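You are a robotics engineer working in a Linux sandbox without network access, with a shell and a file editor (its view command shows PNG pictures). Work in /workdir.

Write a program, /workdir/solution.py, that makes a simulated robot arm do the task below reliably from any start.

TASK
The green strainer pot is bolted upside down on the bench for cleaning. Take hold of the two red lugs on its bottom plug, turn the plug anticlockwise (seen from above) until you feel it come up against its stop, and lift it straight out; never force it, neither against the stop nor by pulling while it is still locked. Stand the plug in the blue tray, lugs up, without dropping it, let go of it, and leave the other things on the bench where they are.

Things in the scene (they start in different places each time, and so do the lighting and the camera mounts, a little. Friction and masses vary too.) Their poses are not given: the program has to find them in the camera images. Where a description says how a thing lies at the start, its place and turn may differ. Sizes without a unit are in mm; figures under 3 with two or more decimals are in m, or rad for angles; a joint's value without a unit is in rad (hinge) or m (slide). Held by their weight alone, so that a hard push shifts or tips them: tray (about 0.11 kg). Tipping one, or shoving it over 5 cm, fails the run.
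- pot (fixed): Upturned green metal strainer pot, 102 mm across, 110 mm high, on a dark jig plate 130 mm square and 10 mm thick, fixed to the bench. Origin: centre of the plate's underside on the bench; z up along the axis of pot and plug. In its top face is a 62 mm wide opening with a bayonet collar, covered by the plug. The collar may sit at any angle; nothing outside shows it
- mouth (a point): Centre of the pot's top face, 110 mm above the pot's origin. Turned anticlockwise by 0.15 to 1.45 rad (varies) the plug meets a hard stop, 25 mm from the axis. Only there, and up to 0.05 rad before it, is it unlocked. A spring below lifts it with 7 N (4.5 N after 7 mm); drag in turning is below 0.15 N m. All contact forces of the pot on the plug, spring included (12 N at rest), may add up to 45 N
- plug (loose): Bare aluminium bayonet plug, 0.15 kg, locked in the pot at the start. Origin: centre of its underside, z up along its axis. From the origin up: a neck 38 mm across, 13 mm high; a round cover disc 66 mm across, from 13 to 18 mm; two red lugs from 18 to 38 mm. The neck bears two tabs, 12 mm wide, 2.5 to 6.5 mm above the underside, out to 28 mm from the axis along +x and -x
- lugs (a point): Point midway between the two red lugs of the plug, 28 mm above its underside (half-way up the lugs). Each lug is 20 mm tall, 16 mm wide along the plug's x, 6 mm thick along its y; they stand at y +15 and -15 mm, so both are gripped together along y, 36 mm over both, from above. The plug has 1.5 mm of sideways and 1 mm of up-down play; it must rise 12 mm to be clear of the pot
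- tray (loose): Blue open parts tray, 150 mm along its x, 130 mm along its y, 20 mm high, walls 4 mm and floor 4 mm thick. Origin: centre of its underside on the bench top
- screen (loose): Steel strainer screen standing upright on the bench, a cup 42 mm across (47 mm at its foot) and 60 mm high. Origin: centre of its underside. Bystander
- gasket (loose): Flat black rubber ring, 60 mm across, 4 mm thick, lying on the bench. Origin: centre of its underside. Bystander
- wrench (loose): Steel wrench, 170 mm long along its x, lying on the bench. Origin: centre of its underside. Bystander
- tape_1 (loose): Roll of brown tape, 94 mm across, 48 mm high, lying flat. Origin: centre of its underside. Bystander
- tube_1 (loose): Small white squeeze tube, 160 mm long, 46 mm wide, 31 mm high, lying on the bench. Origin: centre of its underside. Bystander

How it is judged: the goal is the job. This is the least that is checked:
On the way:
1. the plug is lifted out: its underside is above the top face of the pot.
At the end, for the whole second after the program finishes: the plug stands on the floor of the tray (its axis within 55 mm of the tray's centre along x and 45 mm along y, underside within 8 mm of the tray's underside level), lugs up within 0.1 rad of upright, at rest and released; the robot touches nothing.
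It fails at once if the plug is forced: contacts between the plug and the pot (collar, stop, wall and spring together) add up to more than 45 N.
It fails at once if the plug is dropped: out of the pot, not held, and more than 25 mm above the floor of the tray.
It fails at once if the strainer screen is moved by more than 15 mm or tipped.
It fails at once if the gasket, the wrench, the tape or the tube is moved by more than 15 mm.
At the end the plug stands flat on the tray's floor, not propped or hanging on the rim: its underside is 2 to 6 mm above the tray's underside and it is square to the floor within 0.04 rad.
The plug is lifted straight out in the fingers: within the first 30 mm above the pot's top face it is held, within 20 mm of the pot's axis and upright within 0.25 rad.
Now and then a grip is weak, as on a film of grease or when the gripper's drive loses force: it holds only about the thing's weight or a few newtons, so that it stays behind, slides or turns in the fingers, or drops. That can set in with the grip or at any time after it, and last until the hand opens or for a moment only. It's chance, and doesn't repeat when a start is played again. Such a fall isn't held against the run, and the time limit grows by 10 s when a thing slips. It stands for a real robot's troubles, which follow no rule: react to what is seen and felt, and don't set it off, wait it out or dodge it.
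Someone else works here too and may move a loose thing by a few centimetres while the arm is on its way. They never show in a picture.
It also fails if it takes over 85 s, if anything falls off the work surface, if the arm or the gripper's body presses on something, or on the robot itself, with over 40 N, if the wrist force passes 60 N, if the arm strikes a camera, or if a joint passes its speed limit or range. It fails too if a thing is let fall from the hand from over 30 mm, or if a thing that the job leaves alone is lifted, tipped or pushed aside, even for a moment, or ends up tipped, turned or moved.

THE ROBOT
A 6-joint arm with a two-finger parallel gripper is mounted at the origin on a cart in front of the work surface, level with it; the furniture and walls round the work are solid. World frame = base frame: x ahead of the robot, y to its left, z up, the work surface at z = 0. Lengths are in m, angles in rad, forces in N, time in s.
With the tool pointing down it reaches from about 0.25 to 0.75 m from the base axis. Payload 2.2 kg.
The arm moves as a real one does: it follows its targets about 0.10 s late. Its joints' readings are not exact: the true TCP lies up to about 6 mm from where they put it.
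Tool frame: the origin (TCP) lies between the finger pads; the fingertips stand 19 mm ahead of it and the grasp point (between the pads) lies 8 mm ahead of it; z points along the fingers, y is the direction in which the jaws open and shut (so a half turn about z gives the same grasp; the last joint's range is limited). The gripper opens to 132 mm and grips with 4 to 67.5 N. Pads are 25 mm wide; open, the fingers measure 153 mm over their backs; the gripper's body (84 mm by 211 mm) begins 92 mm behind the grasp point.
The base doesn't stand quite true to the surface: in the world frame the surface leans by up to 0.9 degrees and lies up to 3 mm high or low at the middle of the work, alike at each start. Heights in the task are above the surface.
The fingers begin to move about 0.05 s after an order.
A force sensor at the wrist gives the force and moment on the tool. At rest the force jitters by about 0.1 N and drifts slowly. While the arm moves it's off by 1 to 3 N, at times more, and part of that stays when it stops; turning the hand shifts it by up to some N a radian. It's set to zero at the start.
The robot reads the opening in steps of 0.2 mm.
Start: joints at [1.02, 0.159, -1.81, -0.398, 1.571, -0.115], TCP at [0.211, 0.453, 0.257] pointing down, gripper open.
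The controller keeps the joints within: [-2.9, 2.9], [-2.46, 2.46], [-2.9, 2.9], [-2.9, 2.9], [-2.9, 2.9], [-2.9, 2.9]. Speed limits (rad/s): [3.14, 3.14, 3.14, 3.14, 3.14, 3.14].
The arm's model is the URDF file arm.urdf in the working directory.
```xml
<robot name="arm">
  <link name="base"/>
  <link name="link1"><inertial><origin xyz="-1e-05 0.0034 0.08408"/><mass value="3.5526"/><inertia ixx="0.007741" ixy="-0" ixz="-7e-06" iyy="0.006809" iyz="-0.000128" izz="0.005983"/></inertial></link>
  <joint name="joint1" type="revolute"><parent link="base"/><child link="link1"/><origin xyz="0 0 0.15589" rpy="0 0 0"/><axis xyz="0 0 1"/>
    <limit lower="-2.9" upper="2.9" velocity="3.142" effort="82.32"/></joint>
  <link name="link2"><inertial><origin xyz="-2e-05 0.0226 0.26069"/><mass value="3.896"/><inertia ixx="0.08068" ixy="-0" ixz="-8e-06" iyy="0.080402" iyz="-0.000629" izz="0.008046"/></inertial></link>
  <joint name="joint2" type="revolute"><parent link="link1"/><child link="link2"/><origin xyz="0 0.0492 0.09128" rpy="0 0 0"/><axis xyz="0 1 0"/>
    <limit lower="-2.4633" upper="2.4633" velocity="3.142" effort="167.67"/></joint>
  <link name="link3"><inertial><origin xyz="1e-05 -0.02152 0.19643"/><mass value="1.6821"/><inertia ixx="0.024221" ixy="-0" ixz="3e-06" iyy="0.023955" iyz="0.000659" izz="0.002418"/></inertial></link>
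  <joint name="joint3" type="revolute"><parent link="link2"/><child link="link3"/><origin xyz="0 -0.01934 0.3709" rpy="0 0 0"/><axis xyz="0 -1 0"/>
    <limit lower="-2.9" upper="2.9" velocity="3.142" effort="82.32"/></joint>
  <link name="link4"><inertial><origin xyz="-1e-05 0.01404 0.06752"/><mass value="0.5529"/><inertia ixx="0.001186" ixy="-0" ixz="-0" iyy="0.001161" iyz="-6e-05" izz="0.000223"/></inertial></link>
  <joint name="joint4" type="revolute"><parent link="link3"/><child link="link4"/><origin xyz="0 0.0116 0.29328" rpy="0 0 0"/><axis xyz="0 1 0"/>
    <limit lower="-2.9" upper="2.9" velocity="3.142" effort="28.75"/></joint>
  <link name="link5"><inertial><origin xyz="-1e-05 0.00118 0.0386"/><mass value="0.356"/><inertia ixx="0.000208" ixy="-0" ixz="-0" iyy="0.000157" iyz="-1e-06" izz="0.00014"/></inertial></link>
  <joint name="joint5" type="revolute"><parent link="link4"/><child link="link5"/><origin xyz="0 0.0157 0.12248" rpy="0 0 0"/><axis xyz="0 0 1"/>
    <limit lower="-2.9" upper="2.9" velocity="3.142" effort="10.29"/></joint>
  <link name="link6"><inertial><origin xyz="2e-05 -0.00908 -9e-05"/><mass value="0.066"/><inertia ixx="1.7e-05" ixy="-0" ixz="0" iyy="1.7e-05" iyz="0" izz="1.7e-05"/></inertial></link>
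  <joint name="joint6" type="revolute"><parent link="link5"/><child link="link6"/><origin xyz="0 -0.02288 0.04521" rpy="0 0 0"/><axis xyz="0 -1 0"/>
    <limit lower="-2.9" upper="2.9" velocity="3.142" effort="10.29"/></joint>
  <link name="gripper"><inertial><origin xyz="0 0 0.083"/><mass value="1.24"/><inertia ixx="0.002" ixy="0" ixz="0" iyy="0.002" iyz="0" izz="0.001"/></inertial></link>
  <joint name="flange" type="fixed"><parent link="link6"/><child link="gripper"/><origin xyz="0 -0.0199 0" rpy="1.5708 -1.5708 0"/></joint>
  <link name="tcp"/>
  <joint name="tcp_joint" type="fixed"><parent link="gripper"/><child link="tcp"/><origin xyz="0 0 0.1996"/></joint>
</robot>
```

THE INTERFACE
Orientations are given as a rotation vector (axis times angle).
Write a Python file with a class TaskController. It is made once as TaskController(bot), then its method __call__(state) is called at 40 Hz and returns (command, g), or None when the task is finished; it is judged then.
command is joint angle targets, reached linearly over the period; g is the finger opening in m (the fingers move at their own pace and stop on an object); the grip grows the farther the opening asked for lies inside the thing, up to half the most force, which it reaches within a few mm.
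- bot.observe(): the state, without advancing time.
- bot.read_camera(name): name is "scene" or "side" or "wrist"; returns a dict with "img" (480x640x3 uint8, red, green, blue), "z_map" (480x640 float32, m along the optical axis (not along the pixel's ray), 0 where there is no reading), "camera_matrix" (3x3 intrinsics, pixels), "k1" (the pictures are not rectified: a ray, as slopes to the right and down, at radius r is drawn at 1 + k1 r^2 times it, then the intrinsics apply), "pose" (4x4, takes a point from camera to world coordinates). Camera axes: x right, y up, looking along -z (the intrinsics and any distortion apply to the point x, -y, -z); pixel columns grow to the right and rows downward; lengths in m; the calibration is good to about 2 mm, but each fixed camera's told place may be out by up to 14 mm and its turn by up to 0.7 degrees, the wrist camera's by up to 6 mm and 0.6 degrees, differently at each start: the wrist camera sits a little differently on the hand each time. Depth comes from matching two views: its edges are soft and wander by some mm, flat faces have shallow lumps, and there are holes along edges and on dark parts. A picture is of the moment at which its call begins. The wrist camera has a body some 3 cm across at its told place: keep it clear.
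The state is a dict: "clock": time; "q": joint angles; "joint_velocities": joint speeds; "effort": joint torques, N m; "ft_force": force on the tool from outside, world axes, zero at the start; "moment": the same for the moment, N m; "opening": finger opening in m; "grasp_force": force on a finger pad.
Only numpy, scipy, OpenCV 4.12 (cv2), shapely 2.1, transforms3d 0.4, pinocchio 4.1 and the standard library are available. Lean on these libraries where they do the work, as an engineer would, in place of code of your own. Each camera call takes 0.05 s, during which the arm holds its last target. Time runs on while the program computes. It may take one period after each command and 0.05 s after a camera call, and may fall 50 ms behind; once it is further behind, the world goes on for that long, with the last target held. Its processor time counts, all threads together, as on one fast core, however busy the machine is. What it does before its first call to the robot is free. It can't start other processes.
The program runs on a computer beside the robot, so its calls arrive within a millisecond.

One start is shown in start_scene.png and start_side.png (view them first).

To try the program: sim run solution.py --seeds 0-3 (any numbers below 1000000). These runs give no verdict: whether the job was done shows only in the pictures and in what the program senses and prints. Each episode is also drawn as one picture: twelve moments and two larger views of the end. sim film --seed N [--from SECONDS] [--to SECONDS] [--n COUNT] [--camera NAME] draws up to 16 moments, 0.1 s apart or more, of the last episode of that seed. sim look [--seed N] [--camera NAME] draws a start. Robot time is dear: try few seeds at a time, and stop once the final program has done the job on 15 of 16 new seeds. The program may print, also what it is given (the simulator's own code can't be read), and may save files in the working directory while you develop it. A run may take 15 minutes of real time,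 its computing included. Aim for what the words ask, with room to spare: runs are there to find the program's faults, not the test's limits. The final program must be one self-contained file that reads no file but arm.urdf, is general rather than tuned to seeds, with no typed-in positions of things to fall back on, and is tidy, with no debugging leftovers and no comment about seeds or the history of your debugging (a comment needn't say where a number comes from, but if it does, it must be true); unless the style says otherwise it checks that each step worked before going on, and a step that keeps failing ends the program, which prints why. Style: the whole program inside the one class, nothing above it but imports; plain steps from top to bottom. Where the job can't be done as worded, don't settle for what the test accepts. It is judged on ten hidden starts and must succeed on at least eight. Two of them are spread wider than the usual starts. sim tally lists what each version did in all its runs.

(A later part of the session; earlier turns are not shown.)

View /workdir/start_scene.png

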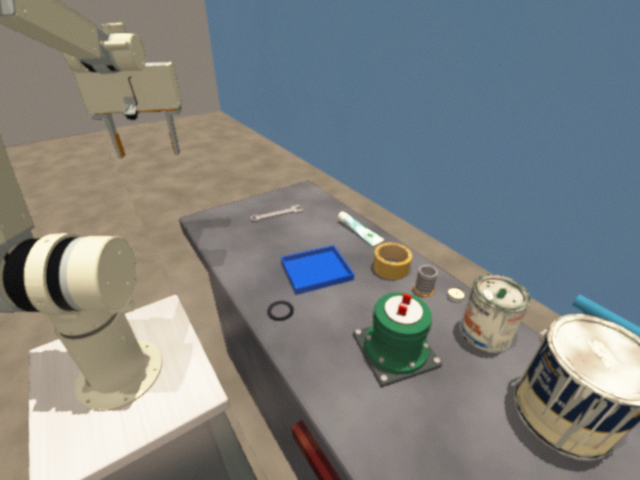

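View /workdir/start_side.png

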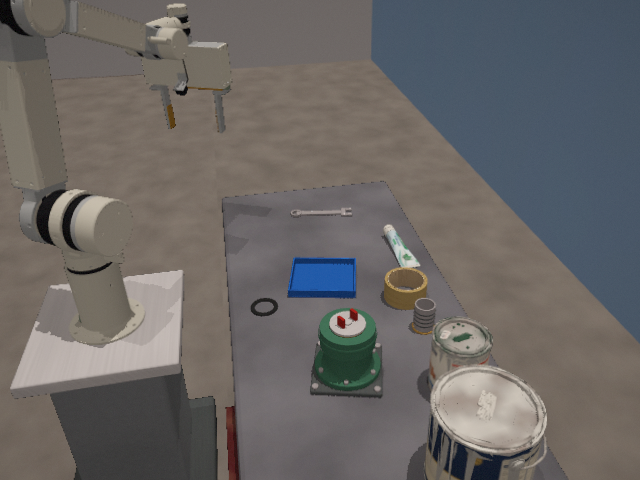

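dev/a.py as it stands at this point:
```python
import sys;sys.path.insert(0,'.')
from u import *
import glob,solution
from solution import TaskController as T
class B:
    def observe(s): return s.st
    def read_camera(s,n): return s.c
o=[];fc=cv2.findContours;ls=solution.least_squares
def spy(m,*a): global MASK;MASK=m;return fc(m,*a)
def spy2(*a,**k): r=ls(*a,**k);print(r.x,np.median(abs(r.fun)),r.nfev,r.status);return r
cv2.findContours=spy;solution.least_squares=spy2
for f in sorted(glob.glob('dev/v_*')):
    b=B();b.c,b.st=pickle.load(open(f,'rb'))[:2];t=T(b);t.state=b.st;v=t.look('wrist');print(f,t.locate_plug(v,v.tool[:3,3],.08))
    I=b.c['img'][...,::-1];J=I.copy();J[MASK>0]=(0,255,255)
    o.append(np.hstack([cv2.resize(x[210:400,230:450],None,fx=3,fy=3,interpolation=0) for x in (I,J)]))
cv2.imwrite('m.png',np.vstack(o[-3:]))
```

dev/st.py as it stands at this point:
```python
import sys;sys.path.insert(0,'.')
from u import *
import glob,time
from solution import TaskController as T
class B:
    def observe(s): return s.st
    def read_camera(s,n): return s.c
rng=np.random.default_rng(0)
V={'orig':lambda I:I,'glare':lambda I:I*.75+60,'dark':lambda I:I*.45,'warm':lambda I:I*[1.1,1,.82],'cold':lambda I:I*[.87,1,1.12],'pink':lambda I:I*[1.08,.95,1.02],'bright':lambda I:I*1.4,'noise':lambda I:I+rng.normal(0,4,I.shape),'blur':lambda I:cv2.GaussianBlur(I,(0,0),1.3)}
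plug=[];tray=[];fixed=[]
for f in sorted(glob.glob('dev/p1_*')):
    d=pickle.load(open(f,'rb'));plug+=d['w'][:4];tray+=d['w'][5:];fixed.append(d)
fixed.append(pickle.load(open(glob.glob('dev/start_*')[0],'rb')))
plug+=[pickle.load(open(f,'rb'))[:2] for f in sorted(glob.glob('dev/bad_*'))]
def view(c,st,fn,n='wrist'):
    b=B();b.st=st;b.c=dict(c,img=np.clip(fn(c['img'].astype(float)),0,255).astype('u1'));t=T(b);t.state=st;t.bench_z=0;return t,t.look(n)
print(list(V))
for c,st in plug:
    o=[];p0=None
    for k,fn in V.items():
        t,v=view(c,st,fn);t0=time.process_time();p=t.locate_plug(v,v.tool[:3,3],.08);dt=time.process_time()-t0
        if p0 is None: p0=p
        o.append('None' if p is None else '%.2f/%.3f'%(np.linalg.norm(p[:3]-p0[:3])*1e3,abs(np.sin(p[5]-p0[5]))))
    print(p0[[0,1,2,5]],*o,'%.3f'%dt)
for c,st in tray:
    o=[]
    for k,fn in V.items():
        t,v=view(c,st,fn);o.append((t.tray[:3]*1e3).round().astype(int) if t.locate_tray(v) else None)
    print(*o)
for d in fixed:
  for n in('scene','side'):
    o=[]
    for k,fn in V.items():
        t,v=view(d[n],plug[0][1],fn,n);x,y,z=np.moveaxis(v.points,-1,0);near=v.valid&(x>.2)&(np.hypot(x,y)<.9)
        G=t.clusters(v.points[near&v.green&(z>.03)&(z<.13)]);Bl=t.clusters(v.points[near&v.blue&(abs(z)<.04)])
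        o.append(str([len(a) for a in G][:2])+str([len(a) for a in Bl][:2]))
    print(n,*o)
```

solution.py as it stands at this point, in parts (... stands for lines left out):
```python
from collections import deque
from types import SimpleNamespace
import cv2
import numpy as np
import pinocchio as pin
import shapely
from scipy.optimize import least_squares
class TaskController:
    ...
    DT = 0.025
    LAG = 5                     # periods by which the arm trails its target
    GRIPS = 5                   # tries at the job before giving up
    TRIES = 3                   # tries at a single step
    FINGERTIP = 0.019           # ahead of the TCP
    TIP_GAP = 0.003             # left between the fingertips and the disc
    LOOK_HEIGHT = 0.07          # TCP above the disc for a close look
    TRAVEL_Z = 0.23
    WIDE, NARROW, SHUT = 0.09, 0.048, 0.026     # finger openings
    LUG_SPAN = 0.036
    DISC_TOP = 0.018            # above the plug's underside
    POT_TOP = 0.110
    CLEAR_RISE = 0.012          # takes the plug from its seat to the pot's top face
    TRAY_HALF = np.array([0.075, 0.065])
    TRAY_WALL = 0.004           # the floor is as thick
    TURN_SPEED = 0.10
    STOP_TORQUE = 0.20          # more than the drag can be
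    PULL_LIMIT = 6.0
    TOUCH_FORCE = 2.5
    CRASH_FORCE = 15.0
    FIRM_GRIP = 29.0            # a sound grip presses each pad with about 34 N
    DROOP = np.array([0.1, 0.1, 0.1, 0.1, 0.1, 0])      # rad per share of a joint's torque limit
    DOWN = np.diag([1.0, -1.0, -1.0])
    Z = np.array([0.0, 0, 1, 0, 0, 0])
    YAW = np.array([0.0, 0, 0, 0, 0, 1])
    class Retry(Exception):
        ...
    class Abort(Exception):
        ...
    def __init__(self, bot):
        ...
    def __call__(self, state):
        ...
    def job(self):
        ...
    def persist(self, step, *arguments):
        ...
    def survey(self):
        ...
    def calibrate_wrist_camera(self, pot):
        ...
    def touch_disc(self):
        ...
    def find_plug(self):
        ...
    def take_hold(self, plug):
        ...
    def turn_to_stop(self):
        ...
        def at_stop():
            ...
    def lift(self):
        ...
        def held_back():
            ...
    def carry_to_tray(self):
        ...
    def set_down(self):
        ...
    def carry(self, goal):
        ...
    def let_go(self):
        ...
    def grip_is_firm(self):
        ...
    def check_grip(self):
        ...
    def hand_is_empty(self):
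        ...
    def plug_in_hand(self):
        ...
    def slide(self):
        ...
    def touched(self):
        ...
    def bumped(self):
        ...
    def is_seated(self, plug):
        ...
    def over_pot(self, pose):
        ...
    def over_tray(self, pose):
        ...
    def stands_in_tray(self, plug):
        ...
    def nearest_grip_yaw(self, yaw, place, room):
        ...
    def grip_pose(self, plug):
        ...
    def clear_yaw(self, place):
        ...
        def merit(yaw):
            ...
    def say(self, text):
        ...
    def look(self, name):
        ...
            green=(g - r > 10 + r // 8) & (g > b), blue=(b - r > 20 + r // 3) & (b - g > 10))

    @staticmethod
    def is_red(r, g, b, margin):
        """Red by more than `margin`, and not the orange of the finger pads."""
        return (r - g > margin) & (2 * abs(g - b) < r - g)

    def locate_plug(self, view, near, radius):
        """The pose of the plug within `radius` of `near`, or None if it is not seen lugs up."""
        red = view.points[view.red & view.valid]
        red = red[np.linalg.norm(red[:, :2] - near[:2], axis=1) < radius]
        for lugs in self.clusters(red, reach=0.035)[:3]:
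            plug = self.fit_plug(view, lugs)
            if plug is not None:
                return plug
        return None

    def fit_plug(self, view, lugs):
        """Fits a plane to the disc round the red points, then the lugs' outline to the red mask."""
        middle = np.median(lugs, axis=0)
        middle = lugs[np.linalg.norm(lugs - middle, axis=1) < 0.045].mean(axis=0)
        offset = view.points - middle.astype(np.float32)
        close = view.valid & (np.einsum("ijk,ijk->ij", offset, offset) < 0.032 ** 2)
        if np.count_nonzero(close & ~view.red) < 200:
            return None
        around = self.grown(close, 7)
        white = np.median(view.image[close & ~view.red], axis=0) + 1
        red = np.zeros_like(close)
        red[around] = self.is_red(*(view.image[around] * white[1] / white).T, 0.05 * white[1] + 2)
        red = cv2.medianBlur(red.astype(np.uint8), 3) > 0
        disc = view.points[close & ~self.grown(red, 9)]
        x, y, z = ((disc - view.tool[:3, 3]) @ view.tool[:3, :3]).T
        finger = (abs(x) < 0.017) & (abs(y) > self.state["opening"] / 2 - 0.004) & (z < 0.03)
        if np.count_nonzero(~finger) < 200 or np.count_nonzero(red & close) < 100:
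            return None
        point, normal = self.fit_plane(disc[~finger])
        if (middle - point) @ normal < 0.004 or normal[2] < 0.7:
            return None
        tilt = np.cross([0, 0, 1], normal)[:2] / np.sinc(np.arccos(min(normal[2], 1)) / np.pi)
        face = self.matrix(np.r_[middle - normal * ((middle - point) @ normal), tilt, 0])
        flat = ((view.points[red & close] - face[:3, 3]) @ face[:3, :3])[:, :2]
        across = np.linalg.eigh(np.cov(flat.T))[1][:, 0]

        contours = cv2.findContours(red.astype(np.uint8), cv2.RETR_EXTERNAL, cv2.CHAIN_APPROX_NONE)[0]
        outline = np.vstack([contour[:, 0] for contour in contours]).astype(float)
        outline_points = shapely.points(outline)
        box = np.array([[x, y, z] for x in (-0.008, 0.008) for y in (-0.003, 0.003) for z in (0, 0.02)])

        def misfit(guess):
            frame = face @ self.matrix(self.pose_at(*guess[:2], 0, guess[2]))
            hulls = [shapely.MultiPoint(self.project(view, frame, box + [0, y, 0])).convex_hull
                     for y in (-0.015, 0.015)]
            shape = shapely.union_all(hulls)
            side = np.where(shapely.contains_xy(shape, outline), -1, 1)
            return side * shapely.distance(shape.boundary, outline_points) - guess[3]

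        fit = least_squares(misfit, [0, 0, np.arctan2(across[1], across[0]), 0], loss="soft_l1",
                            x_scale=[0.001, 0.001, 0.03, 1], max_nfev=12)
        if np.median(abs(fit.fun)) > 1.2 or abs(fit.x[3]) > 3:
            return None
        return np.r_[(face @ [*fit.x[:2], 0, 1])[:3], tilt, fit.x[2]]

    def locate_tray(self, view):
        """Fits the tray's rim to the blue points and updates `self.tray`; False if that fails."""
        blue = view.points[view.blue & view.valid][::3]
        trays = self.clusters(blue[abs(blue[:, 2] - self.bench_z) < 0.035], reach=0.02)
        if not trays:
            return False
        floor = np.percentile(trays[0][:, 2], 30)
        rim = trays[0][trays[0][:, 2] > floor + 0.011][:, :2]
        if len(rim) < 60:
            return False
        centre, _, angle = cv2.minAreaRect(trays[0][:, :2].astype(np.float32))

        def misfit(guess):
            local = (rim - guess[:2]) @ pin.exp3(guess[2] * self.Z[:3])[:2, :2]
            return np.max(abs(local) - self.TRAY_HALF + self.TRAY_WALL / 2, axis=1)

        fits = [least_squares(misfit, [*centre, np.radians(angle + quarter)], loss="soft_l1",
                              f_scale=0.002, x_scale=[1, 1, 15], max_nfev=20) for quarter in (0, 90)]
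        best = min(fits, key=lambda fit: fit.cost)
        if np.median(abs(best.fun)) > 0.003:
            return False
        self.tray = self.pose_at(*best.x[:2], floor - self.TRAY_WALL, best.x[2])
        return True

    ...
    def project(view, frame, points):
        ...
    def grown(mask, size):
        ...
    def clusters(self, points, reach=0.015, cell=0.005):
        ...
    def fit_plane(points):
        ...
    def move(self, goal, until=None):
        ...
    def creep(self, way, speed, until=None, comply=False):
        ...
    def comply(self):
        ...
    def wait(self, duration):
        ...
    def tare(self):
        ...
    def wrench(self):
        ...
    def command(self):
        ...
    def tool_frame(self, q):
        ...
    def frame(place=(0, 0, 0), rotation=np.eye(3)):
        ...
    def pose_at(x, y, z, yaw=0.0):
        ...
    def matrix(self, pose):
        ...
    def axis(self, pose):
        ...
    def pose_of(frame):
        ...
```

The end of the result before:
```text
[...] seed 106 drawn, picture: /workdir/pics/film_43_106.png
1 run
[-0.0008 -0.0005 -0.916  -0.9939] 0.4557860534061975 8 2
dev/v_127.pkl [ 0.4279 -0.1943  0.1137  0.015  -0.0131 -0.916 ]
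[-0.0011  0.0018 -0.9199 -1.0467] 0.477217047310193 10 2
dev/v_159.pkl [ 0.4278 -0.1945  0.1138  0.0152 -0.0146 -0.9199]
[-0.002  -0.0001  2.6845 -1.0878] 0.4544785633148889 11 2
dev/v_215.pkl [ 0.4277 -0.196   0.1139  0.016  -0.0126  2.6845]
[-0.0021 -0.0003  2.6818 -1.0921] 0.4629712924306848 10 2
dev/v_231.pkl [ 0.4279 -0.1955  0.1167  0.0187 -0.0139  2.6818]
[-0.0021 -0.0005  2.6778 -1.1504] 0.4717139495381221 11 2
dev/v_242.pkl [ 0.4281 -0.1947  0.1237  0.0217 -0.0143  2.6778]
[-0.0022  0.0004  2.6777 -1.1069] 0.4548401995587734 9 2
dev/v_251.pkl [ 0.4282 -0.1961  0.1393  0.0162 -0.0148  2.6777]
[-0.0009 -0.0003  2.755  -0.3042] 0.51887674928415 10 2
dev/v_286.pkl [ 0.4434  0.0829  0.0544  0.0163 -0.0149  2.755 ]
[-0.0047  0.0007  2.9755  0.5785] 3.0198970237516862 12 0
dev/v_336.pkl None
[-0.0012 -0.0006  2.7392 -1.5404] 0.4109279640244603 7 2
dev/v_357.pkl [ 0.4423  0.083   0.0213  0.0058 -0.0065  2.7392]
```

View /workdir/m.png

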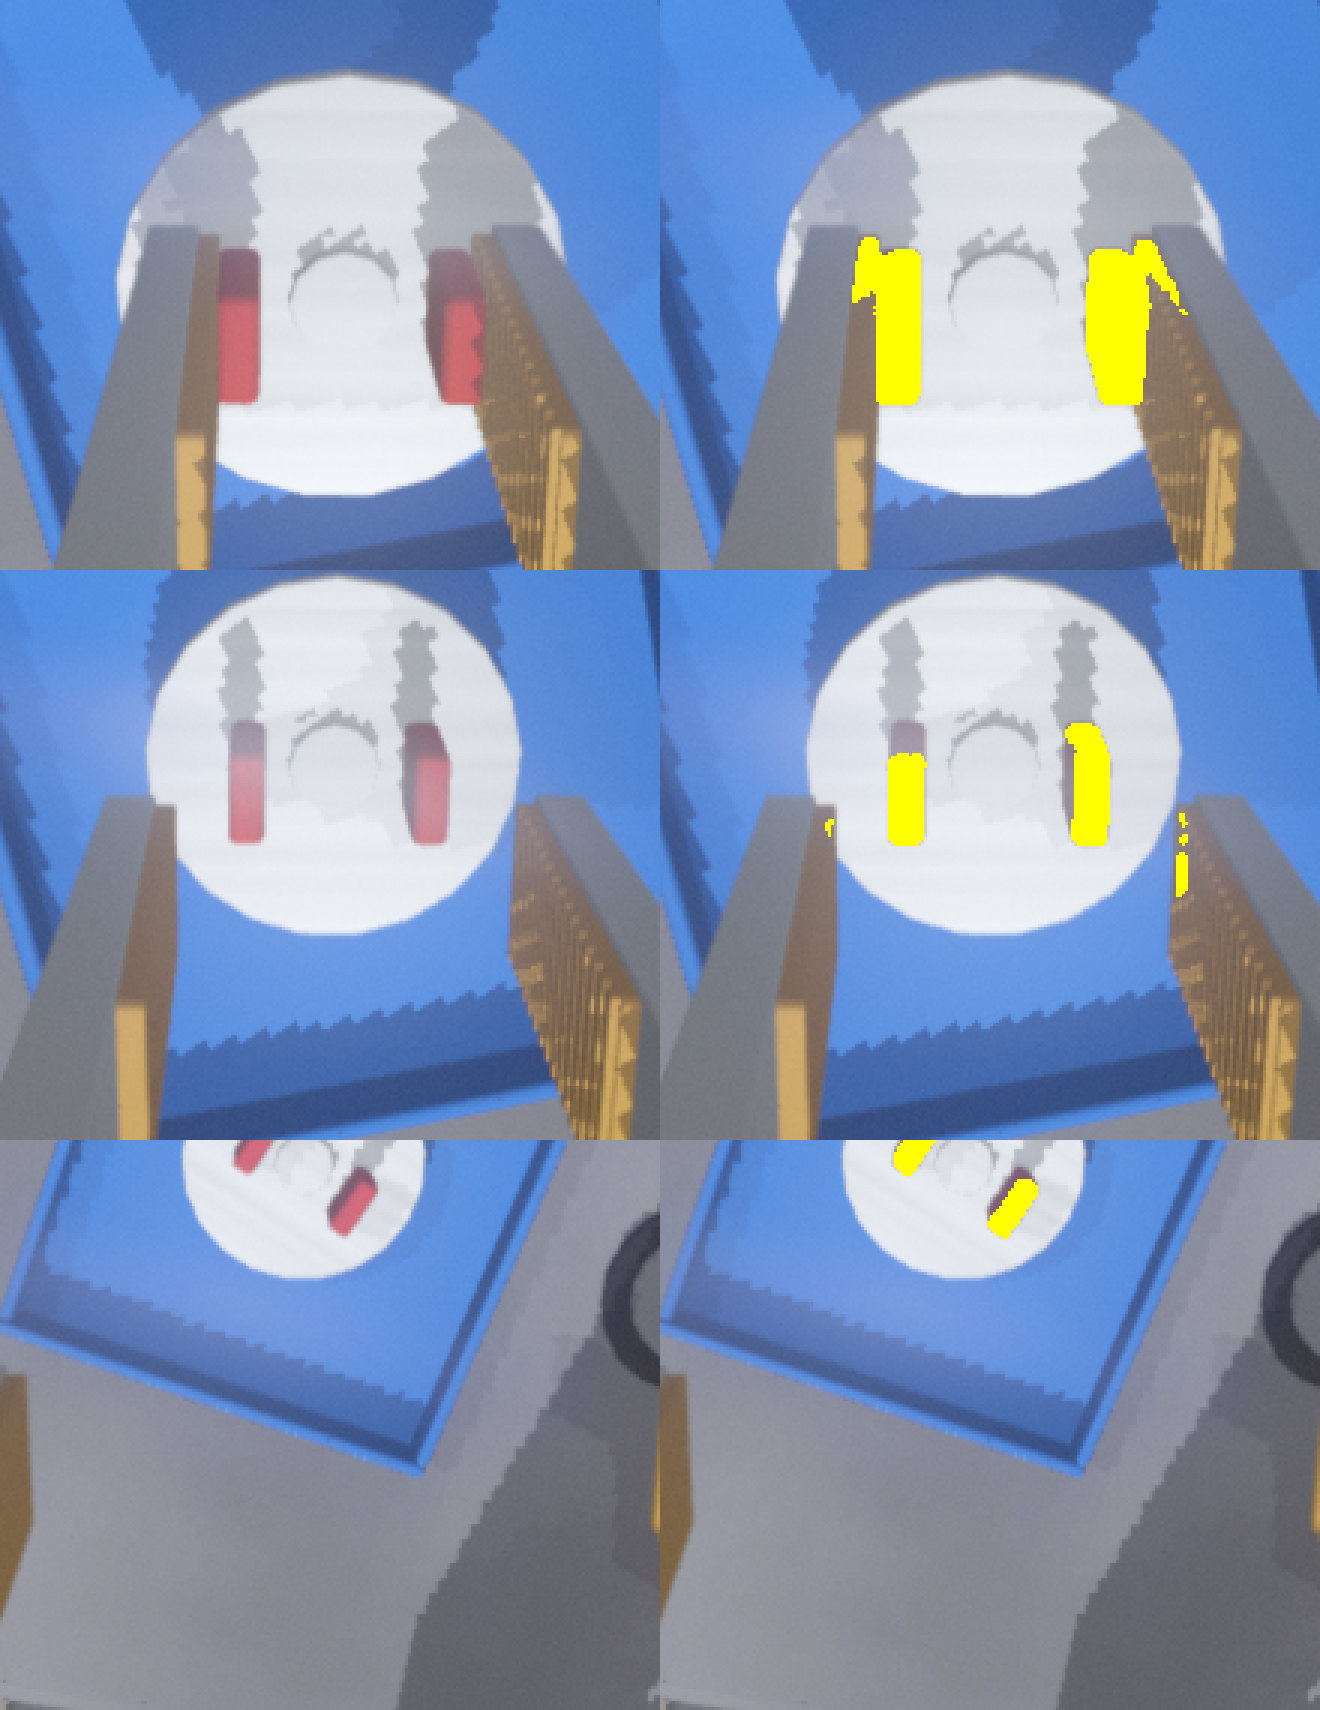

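```bash
cd /workdir; python3 - <<'E'
s=open('solution.py').read()
def rep(a,b):
    global s
    assert s.count(a)==1,(s.count(a),a)
    s=s.replace(a,b)
rep("(2 * abs(g - b) < r - g)","(2 * (g - b) < r - g)")
rep('''"""Red by more than `margin`, and not the orange of the finger pads."""''','''"""Red by more than `margin`, and not orange."""''')
i=s.index('    def locate_plug');j=s.index('        if (middle - point) @ normal')
s=s[:i]+'''    def finger_mask(self, view):
        """The pixels of a wrist picture that the fingers cover."""
        mask = np.zeros(view.valid.shape, np.uint8)
        inner = self.state["opening"] / 2
        finger = np.array([[x, y, z] for x in (-0.014, 0.014) for y in (inner, inner + 0.012)
                           for z in (-0.05, self.FINGERTIP)])
        for side in (-1, 1):
            corners = self.project(view, view.tool, finger * [1, side, 1])
            cv2.fillConvexPoly(mask, cv2.convexHull(corners.round().astype(np.int32)), 1)
        return mask > 0

    def locate_plug(self, view, near, radius):
        """The pose of the plug within `radius` of `near`, or None if it is not seen lugs up."""
        fingers = self.finger_mask(view)
        red = view.points[view.red & view.valid & ~fingers]
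        red = red[np.linalg.norm(red[:, :2] - near[:2], axis=1) < radius]
        for lugs in self.clusters(red, reach=0.035)[:3]:
            plug = self.fit_plug(view, lugs, fingers)
            if plug is not None:
                return plug
        return None

    def fit_plug(self, view, lugs, fingers):
        """Fits a plane to the disc round the red points, then the lugs' outline to the red mask."""
        middle = np.median(lugs, axis=0)
        offset = view.points - middle.astype(np.float32)
        close = view.valid & ~fingers & (np.einsum("ijk,ijk->ij", offset, offset) < 0.045 ** 2)
        middle = view.points[close & view.red].mean(axis=0)
        close &= np.linalg.norm(view.points - middle, axis=2) < 0.032
        if np.count_nonzero(close & ~view.red) < 200:
            return None

        # The lugs' shaded sides are only faintly red: judge them against the disc's own colour.
        around = self.grown(close, 7) & ~fingers
        white = np.median(view.image[close & ~view.red], axis=0) + 1
        red = np.zeros_like(close)
        red[around] = self.is_red(*(view.image[around] * white[1] / white).T, 0.03 * white[1] + 2)
        red = cv2.medianBlur(red.astype(np.uint8), 3) > 0
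        red &= self.grown(view.red & close, 31)
        disc = view.points[close & ~self.grown(red | fingers, 9)]
        if len(disc) < 200 or np.count_nonzero(red & close) < 100:
            return None
        point, normal = self.fit_plane(disc)
'''+s[j:]
rep('''        middle = np.median(lugs, axis=0)
        offset = view.points - middle.astype(np.float32)
        close = view.valid & ~fingers & (np.einsum("ijk,ijk->ij", offset, offset) < 0.045 ** 2)
        middle = view.points[close & view.red].mean(axis=0)
        close &= np.linalg.norm(view.points - middle, axis=2) < 0.032
''','''        middle = lugs.mean(axis=0)
        offset = view.points - middle.astype(np.float32)
        close = view.valid & ~fingers & (np.einsum("ijk,ijk->ij", offset, offset) < 0.032 ** 2)
''')
rep("        middle = lugs.mean(axis=0)\n","""        spread = np.linalg.norm(lugs - np.median(lugs, axis=0), axis=1)
        middle = lugs[spread <= max(0.045, np.median(spread))].mean(axis=0)
""")
rep("max_nfev=12","max_nfev=20")
open('solution.py','w').write(s)
s=open('dev/st.py').read()
s=s.replace("glob.glob('dev/bad_*')","glob.glob('dev/old/bad_*')+glob.glob('dev/v_*')")
s=s.replace("for d in fixed:","for d in []:")
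open('dev/st.py','w').write(s)
E
python3 dev/a.py; python3 dev/st.py
```

View /workdir/m.png

```text
[-0.0007 -0.0005 -0.9247 -0.6638] 0.38974863999857234 8 2
dev/v_127.pkl [ 0.428  -0.1943  0.1137  0.0147 -0.0126 -0.9247]
[-0.0066 -0.0022 -0.9029 -1.1542] 0.6929644923565117 15 2
dev/v_159.pkl [ 0.4277 -0.1946  0.1138  0.0143 -0.0125 -0.9029]
[-0.0057 -0.0074  2.7015 -1.1933] 0.6750871201822095 20 0
dev/v_215.pkl [ 0.4277 -0.1961  0.1139  0.0132 -0.0106  2.7015]
[-0.0059 -0.0075  2.6898 -1.1813] 0.5975906398306654 15 2
dev/v_231.pkl [ 0.4278 -0.1956  0.1167  0.0171 -0.0122  2.6898]
[-0.006  -0.0076  2.6903 -1.1721] 0.5912667606843005 13 2
dev/v_242.pkl [ 0.4279 -0.1948  0.1237  0.0191 -0.0126  2.6903]
[-0.0061 -0.0068  2.6871 -1.2264] 0.6396032571501381 14 2
dev/v_251.pkl [ 0.4281 -0.1961  0.1393  0.016  -0.0136  2.6871]
[-0.0055 -0.0089  2.77   -0.9803] 0.6101346728516774 16 2
dev/v_286.pkl [ 0.4428  0.0831  0.0544  0.0158 -0.0137  2.77  ]
[ 0.0001  0.0003  2.7416 -0.7062] 0.43952601083298803 7 2
dev/v_336.pkl [ 0.4427  0.0825  0.0219  0.0147 -0.0074  2.7416]
[-0.0004  0.0006  2.7493 -0.5193] 0.2285639034588883 7 2
dev/v_357.pkl [ 0.4433  0.0833  0.0213  0.0063 -0.0055  2.7493]
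['orig', 'glare', 'dark', 'warm', 'cold', 'pink', 'bright', 'noise', 'blur']
[ 0.4637  0.0495  0.115  -1.2641] 0.00/0.000 0.07/0.001 0.07/0.002 0.00/0.000 0.02/0.001 0.02/0.001 0.05/0.000 0.08/0.004 0.06/0.002 0.020
[ 0.4639  0.0488  0.1153 -1.2591] 0.00/0.000 0.07/0.001 0.06/0.001 0.01/0.001 0.01/0.000 0.01/0.000 0.03/0.002 0.07/0.000 0.06/0.002 0.023
[ 0.4656  0.0555  0.1155 -1.2646] 0.00/0.000 0.12/0.003 0.07/0.001 0.02/0.002 0.04/0.003 0.05/0.002 0.18/0.011 0.16/0.003 0.10/0.003 0.028
[ 0.4709  0.047   0.1153 -1.2566] 0.00/0.000 0.02/0.000 0.07/0.001 0.02/0.001 0.00/0.000 0.00/0.001 0.05/0.003 0.05/0.005 0.11/0.000 0.023
[ 0.4809 -0.1203  0.1142  2.6893] 0.00/0.000 0.08/0.006 0.08/0.005 0.04/0.002 0.02/0.000 0.02/0.001 0.04/0.014 0.06/0.001 0.25/0.006 0.022
[ 0.481  -0.1206  0.1141  2.6859] 0.00/0.000 0.03/0.000 0.01/0.001 0.00/0.000 0.01/0.000 0.01/0.000 0.03/0.002 0.14/0.003 0.07/0.003 0.025
[ 0.4877 -0.122   0.1142  2.6814] 0.00/0.000 0.02/0.000 0.02/0.001 0.02/0.001 0.02/0.000 0.01/0.001 0.05/0.000 0.08/0.000 0.13/0.001 0.023
[ 0.4796 -0.1272  0.1141  2.6849] 0.00/0.000 0.04/0.001 0.08/0.000 0.01/0.001 0.01/0.000 0.01/0.001 0.12/0.000 0.11/0.011 0.07/0.000 0.022
[ 0.4305 -0.1956  0.1133 -0.9303] 0.00/0.000 0.05/0.001 0.04/0.000 0.01/0.001 0.02/0.000 0.03/0.000 0.32/0.005 0.02/0.007 0.14/0.006 0.024
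[ 0.4487 -0.1756  0.1121  2.6516] 0.00/0.000 0.05/0.002 0.04/0.001 0.01/0.000 0.02/0.000 0.02/0.001 0.09/0.004 0.65/0.020 0.12/0.005 0.022
[ 0.428  -0.1943  0.1137 -0.9247] 0.00/0.000 0.05/0.024 0.12/0.007 0.07/0.005 0.06/0.004 0.10/0.017 0.28/0.009 0.06/0.005 0.33/0.024 0.025
[ 0.4277 -0.1946  0.1138 -0.9029] 0.00/0.000 0.09/0.002 0.07/0.014 0.01/0.000 0.09/0.002 0.08/0.010 0.12/0.001 0.05/0.016 0.20/0.015 0.034
[ 0.4277 -0.1961  0.1139  2.7015] 0.00/0.000 0.04/0.013 0.09/0.012 0.07/0.010 0.24/0.008 0.07/0.010 0.09/0.000 0.20/0.002 0.24/0.016 0.027
[ 0.4278 -0.1956  0.1167  2.6898] 0.00/0.000 0.10/0.005 0.07/0.006 0.04/0.002 0.07/0.001 0.07/0.010 0.15/0.010 0.12/0.007 0.19/0.007 0.031
[ 0.4279 -0.1948  0.1237  2.6903] 0.00/0.000 None 0.07/0.005 0.01/0.001 0.09/0.003 0.09/0.009 0.16/0.003 0.02/0.001 None 0.035
[ 0.4281 -0.1961  0.1393  2.6871] 0.00/0.000 None None None 0.03/0.001 None 0.07/0.000 0.01/0.003 None 0.043
[0.4428 0.0831 0.0544 2.77  ] 0.00/0.000 0.18/0.009 0.22/0.005 None 0.23/0.013 0.02/0.001 0.28/0.004 0.09/0.002 0.11/0.007 0.035
[0.4427 0.0825 0.0219 2.7416] 0.00/0.000 0.03/0.012 0.10/0.007 0.02/0.001 0.09/0.003 0.03/0.001 0.45/0.002 0.12/0.003 0.23/0.023 0.024
[0.4433 0.0833 0.0213 2.7493] 0.00/0.000 0.03/0.000 0.04/0.001 0.06/0.000 0.06/0.000 0.07/0.001 0.39/0.002 0.04/0.005 0.29/0.005 0.021
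[ 509 -166   -3] [ 509 -166   -3] [ 509 -166   -3] [ 509 -166   -3] [ 509 -166   -3] [ 509 -166   -3] [ 509 -166   -3] [ 509 -166   -3] [ 509 -166   -3]
[ 509 -167   -3] [ 509 -167   -3] [ 509 -167   -3] [ 509 -167   -3] [ 509 -167   -3] [ 509 -167   -3] [ 509 -167   -3] [ 509 -167   -3] [ 509 -167   -3]
[407 223   0] [407 223   0] [407 223   0] [407 223   0] [407 223   0] [407 223   0] [407 223   0] [407 223   0] [407 223   0]
[407 222   0] [408 222   0] [408 222   0] [408 222   0] [408 222   0] [408 222   0] [408 222   0] [408 222   0] [408 222   0]
```

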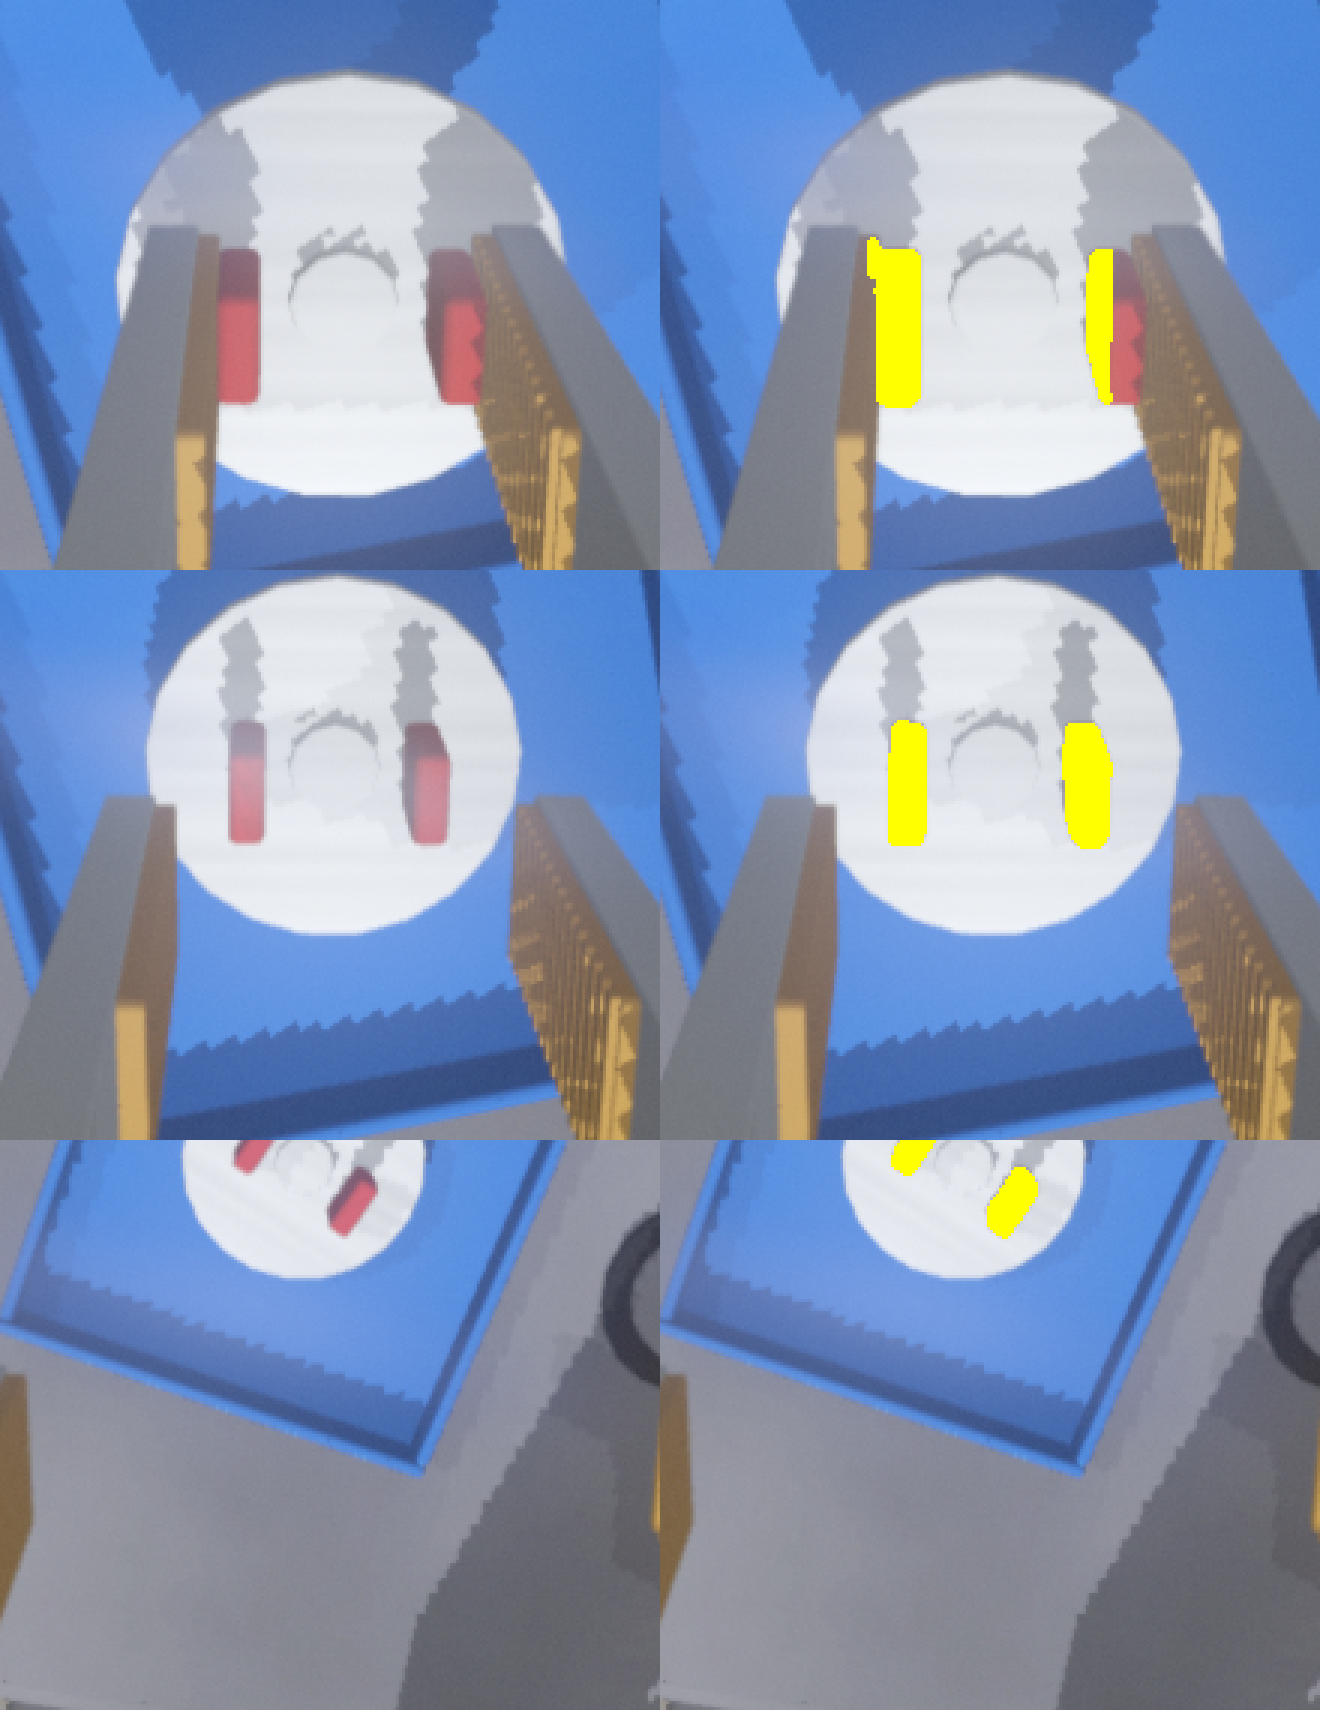

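```bash
cd /workdir; cat >> dev/st.py <<'E'
print('calibrated in-hand views')
c,st=plug[-8];t,v=view(c,st,V['orig']);p=t.locate_plug(v,v.tool[:3,3],.08)
e=(np.linalg.inv(v.tool)@np.r_[p[:3],1])[:3]-[0,0,.0216];mt=np.linalg.inv(v.tool)@v.camera;fix=np.linalg.inv(mt)@T.frame(-e)@mt;print(e)
for c,st in plug[-9:]:
    o=[]
    for k,fn in V.items():
        t,v=view(c,st,fn);t.wrist_fix=fix;v=t.look('wrist');p=t.locate_plug(v,v.tool[:3,3],.08)
        o.append('None' if p is None else '%.1f,%.1f,%.1f'%tuple((np.linalg.inv(v.tool)@np.r_[p[:3],1])[:3]*1e3))
    print(*o)
E
python3 dev/st.py | tail -11
```

```text
calibrated in-hand views
[-0.0002  0.0014 -0.0014]
0.6,0.1,51.3 0.6,0.0,51.3 0.5,0.1,51.4 0.5,0.1,51.3 0.5,0.1,51.4 0.5,0.1,51.4 0.8,-0.1,51.3 0.5,0.1,51.3 0.3,0.2,51.3
None 0.1,-0.2,21.6 -0.0,-0.2,21.6 None -0.1,-0.2,21.6 None 0.1,-0.2,21.6 0.2,-0.2,21.6 None
-0.0,-0.2,21.6 -0.0,-0.2,21.6 -0.1,-0.2,21.6 0.0,-0.2,21.6 -0.3,-0.2,21.6 -0.0,-0.2,21.6 0.1,-0.2,21.6 -0.0,-0.2,21.6 -0.2,-0.0,21.6
0.0,-0.2,21.6 0.0,-0.2,21.6 -0.1,-0.3,21.6 0.1,-0.2,21.6 -0.2,-0.3,21.6 0.0,-0.2,21.6 0.2,-0.2,21.6 0.1,-0.2,21.6 -0.2,-0.0,21.6
-0.0,-0.2,21.6 -0.1,-0.2,21.6 -0.1,-0.3,21.6 -0.0,-0.2,21.6 -0.3,-0.2,21.6 -0.0,-0.2,21.6 0.1,-0.3,21.6 0.0,-0.2,21.6 -0.2,-0.0,21.6
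0.1,-0.2,21.6 -0.0,-0.2,21.6 -0.0,-0.2,21.6 0.1,-0.2,21.6 -0.2,-0.3,21.6 0.1,-0.2,21.6 0.1,-0.2,21.6 0.1,-0.2,21.6 -0.0,-0.1,21.6
0.0,0.1,21.8 -0.0,0.1,21.8 -0.0,0.1,21.8 0.0,0.1,21.8 -0.2,0.1,21.8 0.0,0.1,21.8 0.1,0.1,21.8 0.1,0.2,21.8 -0.2,0.3,21.8
0.6,0.7,67.5 0.6,0.7,67.5 0.7,0.7,67.5 0.6,0.7,67.5 0.7,0.7,67.5 0.7,0.7,67.5 1.0,0.6,67.5 0.8,0.7,67.5 0.4,0.9,67.5
1.0,-0.7,213.9 1.0,-0.7,213.8 1.0,-0.7,213.8 0.9,-0.8,213.9 0.9,-0.8,213.8 0.9,-0.8,213.9 1.3,-0.7,213.9 0.9,-0.8,213.9 0.7,-0.7,213.9
```

```bash
cd /workdir; python3 - <<'E'
s=open('solution.py').read()
def rep(a,b):
    global s
    assert s.count(a)==1,(s.count(a),a)
    s=s.replace(a,b)
rep('''        return mask > 0

    def locate_plug''','''        sideways = cv2.transform(view.points, np.linalg.inv(view.tool)[1:2])
        between = view.valid & (abs(sideways) < inner - 0.0005)
        return (mask > 0) & ~between

    def locate_plug''')
open('solution.py','w').write(s)
E
python3 dev/a.py >/dev/null; python3 dev/st.py | cut -c1-150 | grep -v '^\[ *[45]0[0-9] '
```

View /workdir/m.png

```text
['orig', 'glare', 'dark', 'warm', 'cold', 'pink', 'bright', 'noise', 'blur']
[ 0.4637  0.0495  0.115  -1.2641] 0.00/0.000 0.07/0.001 0.07/0.002 0.00/0.000 0.02/0.001 0.02/0.001 0.05/0.000 0.08/0.004 0.06/0.002 0.021
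[ 0.4639  0.0488  0.1153 -1.2591] 0.00/0.000 0.07/0.001 0.06/0.001 0.01/0.001 0.01/0.000 0.01/0.000 0.03/0.002 0.07/0.000 0.06/0.002 0.024
[ 0.4656  0.0555  0.1155 -1.2646] 0.00/0.000 0.12/0.003 0.07/0.001 0.02/0.002 0.04/0.003 0.05/0.002 0.18/0.011 0.16/0.003 0.10/0.003 0.027
[ 0.4709  0.047   0.1153 -1.2566] 0.00/0.000 0.02/0.000 0.07/0.001 0.02/0.001 0.00/0.000 0.00/0.001 0.05/0.003 0.05/0.005 0.11/0.000 0.027
[ 0.4809 -0.1203  0.1142  2.6893] 0.00/0.000 0.08/0.006 0.08/0.005 0.04/0.002 0.02/0.000 0.02/0.001 0.04/0.014 0.06/0.001 0.25/0.006 0.025
[ 0.481  -0.1206  0.1141  2.6859] 0.00/0.000 0.03/0.000 0.01/0.001 0.00/0.000 0.01/0.000 0.01/0.000 0.03/0.002 0.14/0.003 0.07/0.003 0.025
[ 0.4877 -0.122   0.1142  2.6814] 0.00/0.000 0.02/0.000 0.02/0.001 0.02/0.001 0.02/0.000 0.01/0.001 0.05/0.000 0.08/0.000 0.13/0.001 0.023
[ 0.4796 -0.1272  0.1141  2.6849] 0.00/0.000 0.04/0.001 0.08/0.000 0.01/0.001 0.01/0.000 0.01/0.001 0.12/0.000 0.11/0.011 0.07/0.000 0.021
[ 0.4305 -0.1956  0.1133 -0.9303] 0.00/0.000 0.05/0.001 0.04/0.000 0.01/0.001 0.02/0.000 0.03/0.000 0.32/0.005 0.02/0.007 0.14/0.006 0.024
[ 0.4487 -0.1756  0.1121  2.6516] 0.00/0.000 0.05/0.002 0.04/0.001 0.01/0.000 0.02/0.000 0.02/0.001 0.09/0.004 0.65/0.020 0.12/0.005 0.026
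[ 0.428  -0.1943  0.1137 -0.9239] 0.00/0.000 0.07/0.013 0.09/0.007 0.04/0.004 0.03/0.004 0.03/0.001 0.31/0.008 0.04/0.004 0.30/0.023 0.025
[ 0.428  -0.1943  0.1138 -0.9217] 0.00/0.000 0.12/0.004 0.06/0.009 0.04/0.002 0.07/0.009 0.06/0.013 0.17/0.001 0.07/0.004 0.19/0.006 0.029
[ 0.4278 -0.1957  0.114   2.6822] 0.00/0.000 0.07/0.007 0.08/0.006 0.01/0.001 0.17/0.009 0.02/0.001 0.18/0.002 0.15/0.005 0.23/0.007 0.028
[ 0.428  -0.1952  0.1167  2.6813] 0.00/0.000 0.09/0.010 0.13/0.014 0.09/0.003 0.24/0.011 0.02/0.001 0.20/0.004 0.11/0.006 0.23/0.008 0.032
[ 0.4281 -0.1944  0.1237  2.6809] 0.00/0.000 0.09/0.009 0.10/0.010 0.04/0.002 0.21/0.012 0.06/0.002 0.20/0.004 0.05/0.003 0.20/0.009 0.032
[ 0.4283 -0.1957  0.1394  2.6743] 0.00/0.000 0.09/0.004 0.08/0.002 0.01/0.000 0.17/0.008 0.01/0.001 0.09/0.016 0.07/0.014 0.22/0.004 0.028
[0.4429 0.0837 0.0544 2.7662] None None 0.00/0.000 0.10/0.004 None 0.14/0.013 None None None 0.028
[0.4427 0.0825 0.0219 2.7416] 0.00/0.000 0.03/0.012 0.10/0.007 0.02/0.001 0.09/0.003 0.04/0.002 0.45/0.002 0.12/0.003 0.23/0.023 0.022
[0.4433 0.0833 0.0213 2.7493] 0.00/0.000 0.03/0.000 0.04/0.001 0.06/0.000 0.06/0.000 0.07/0.001 0.39/0.002 0.04/0.005 0.29/0.005 0.020
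calibrated in-hand views
[-0.0003  0.001  -0.0014]
0.6,0.5,51.4 0.7,0.5,51.4 0.5,0.5,51.4 0.6,0.5,51.4 0.6,0.5,51.4 0.6,0.5,51.4 0.9,0.4,51.3 0.6,0.5,51.4 0.3,0.6,51.4
0.1,0.1,21.6 0.2,0.1,21.6 0.2,0.1,21.6 0.0,0.1,21.6 -0.1,0.1,21.6 0.1,0.1,21.6 0.2,0.1,21.6 0.2,0.1,21.6 0.1,0.2,21.6
0.0,0.1,21.6 -0.0,0.1,21.6 -0.1,0.1,21.6 0.0,0.1,21.6 -0.1,0.1,21.6 0.0,0.1,21.6 0.2,0.1,21.6 0.0,0.2,21.6 -0.1,0.2,21.6
0.0,0.1,21.6 0.1,0.1,21.6 0.1,0.1,21.6 0.1,0.1,21.6 -0.0,0.1,21.6 0.1,0.1,21.6 0.2,0.1,21.6 0.2,0.1,21.6 -0.0,0.2,21.6
0.0,0.1,21.6 -0.0,0.1,21.6 0.0,0.1,21.6 0.0,0.1,21.6 -0.1,0.1,21.6 0.0,0.1,21.6 0.2,0.1,21.6 0.1,0.1,21.6 -0.1,0.2,21.6
0.1,0.1,21.6 0.0,0.1,21.6 0.0,0.1,21.6 0.1,0.1,21.6 -0.0,0.1,21.6 0.1,0.1,21.6 0.2,0.1,21.6 0.2,0.2,21.6 0.0,0.2,21.6
0.1,0.5,21.8 0.0,0.4,21.8 0.1,0.4,21.8 0.1,0.5,21.8 -0.1,0.4,21.8 0.1,0.4,21.8 0.2,0.4,21.8 0.1,0.5,21.8 0.0,0.4,21.8
0.7,1.1,67.5 0.6,1.1,67.5 0.8,1.1,67.5 0.7,1.2,67.5 0.8,1.1,67.5 0.7,1.2,67.5 1.1,1.0,67.5 0.9,1.2,67.5 0.5,1.3,67.5
1.0,-0.3,213.9 1.0,-0.3,213.9 1.0,-0.3,213.8 1.0,-0.3,213.9 1.0,-0.3,213.8 1.0,-0.3,213.9 1.4,-0.2,213.9 1.0,-0.4,213.9 0.7,-0.2,213.9
```

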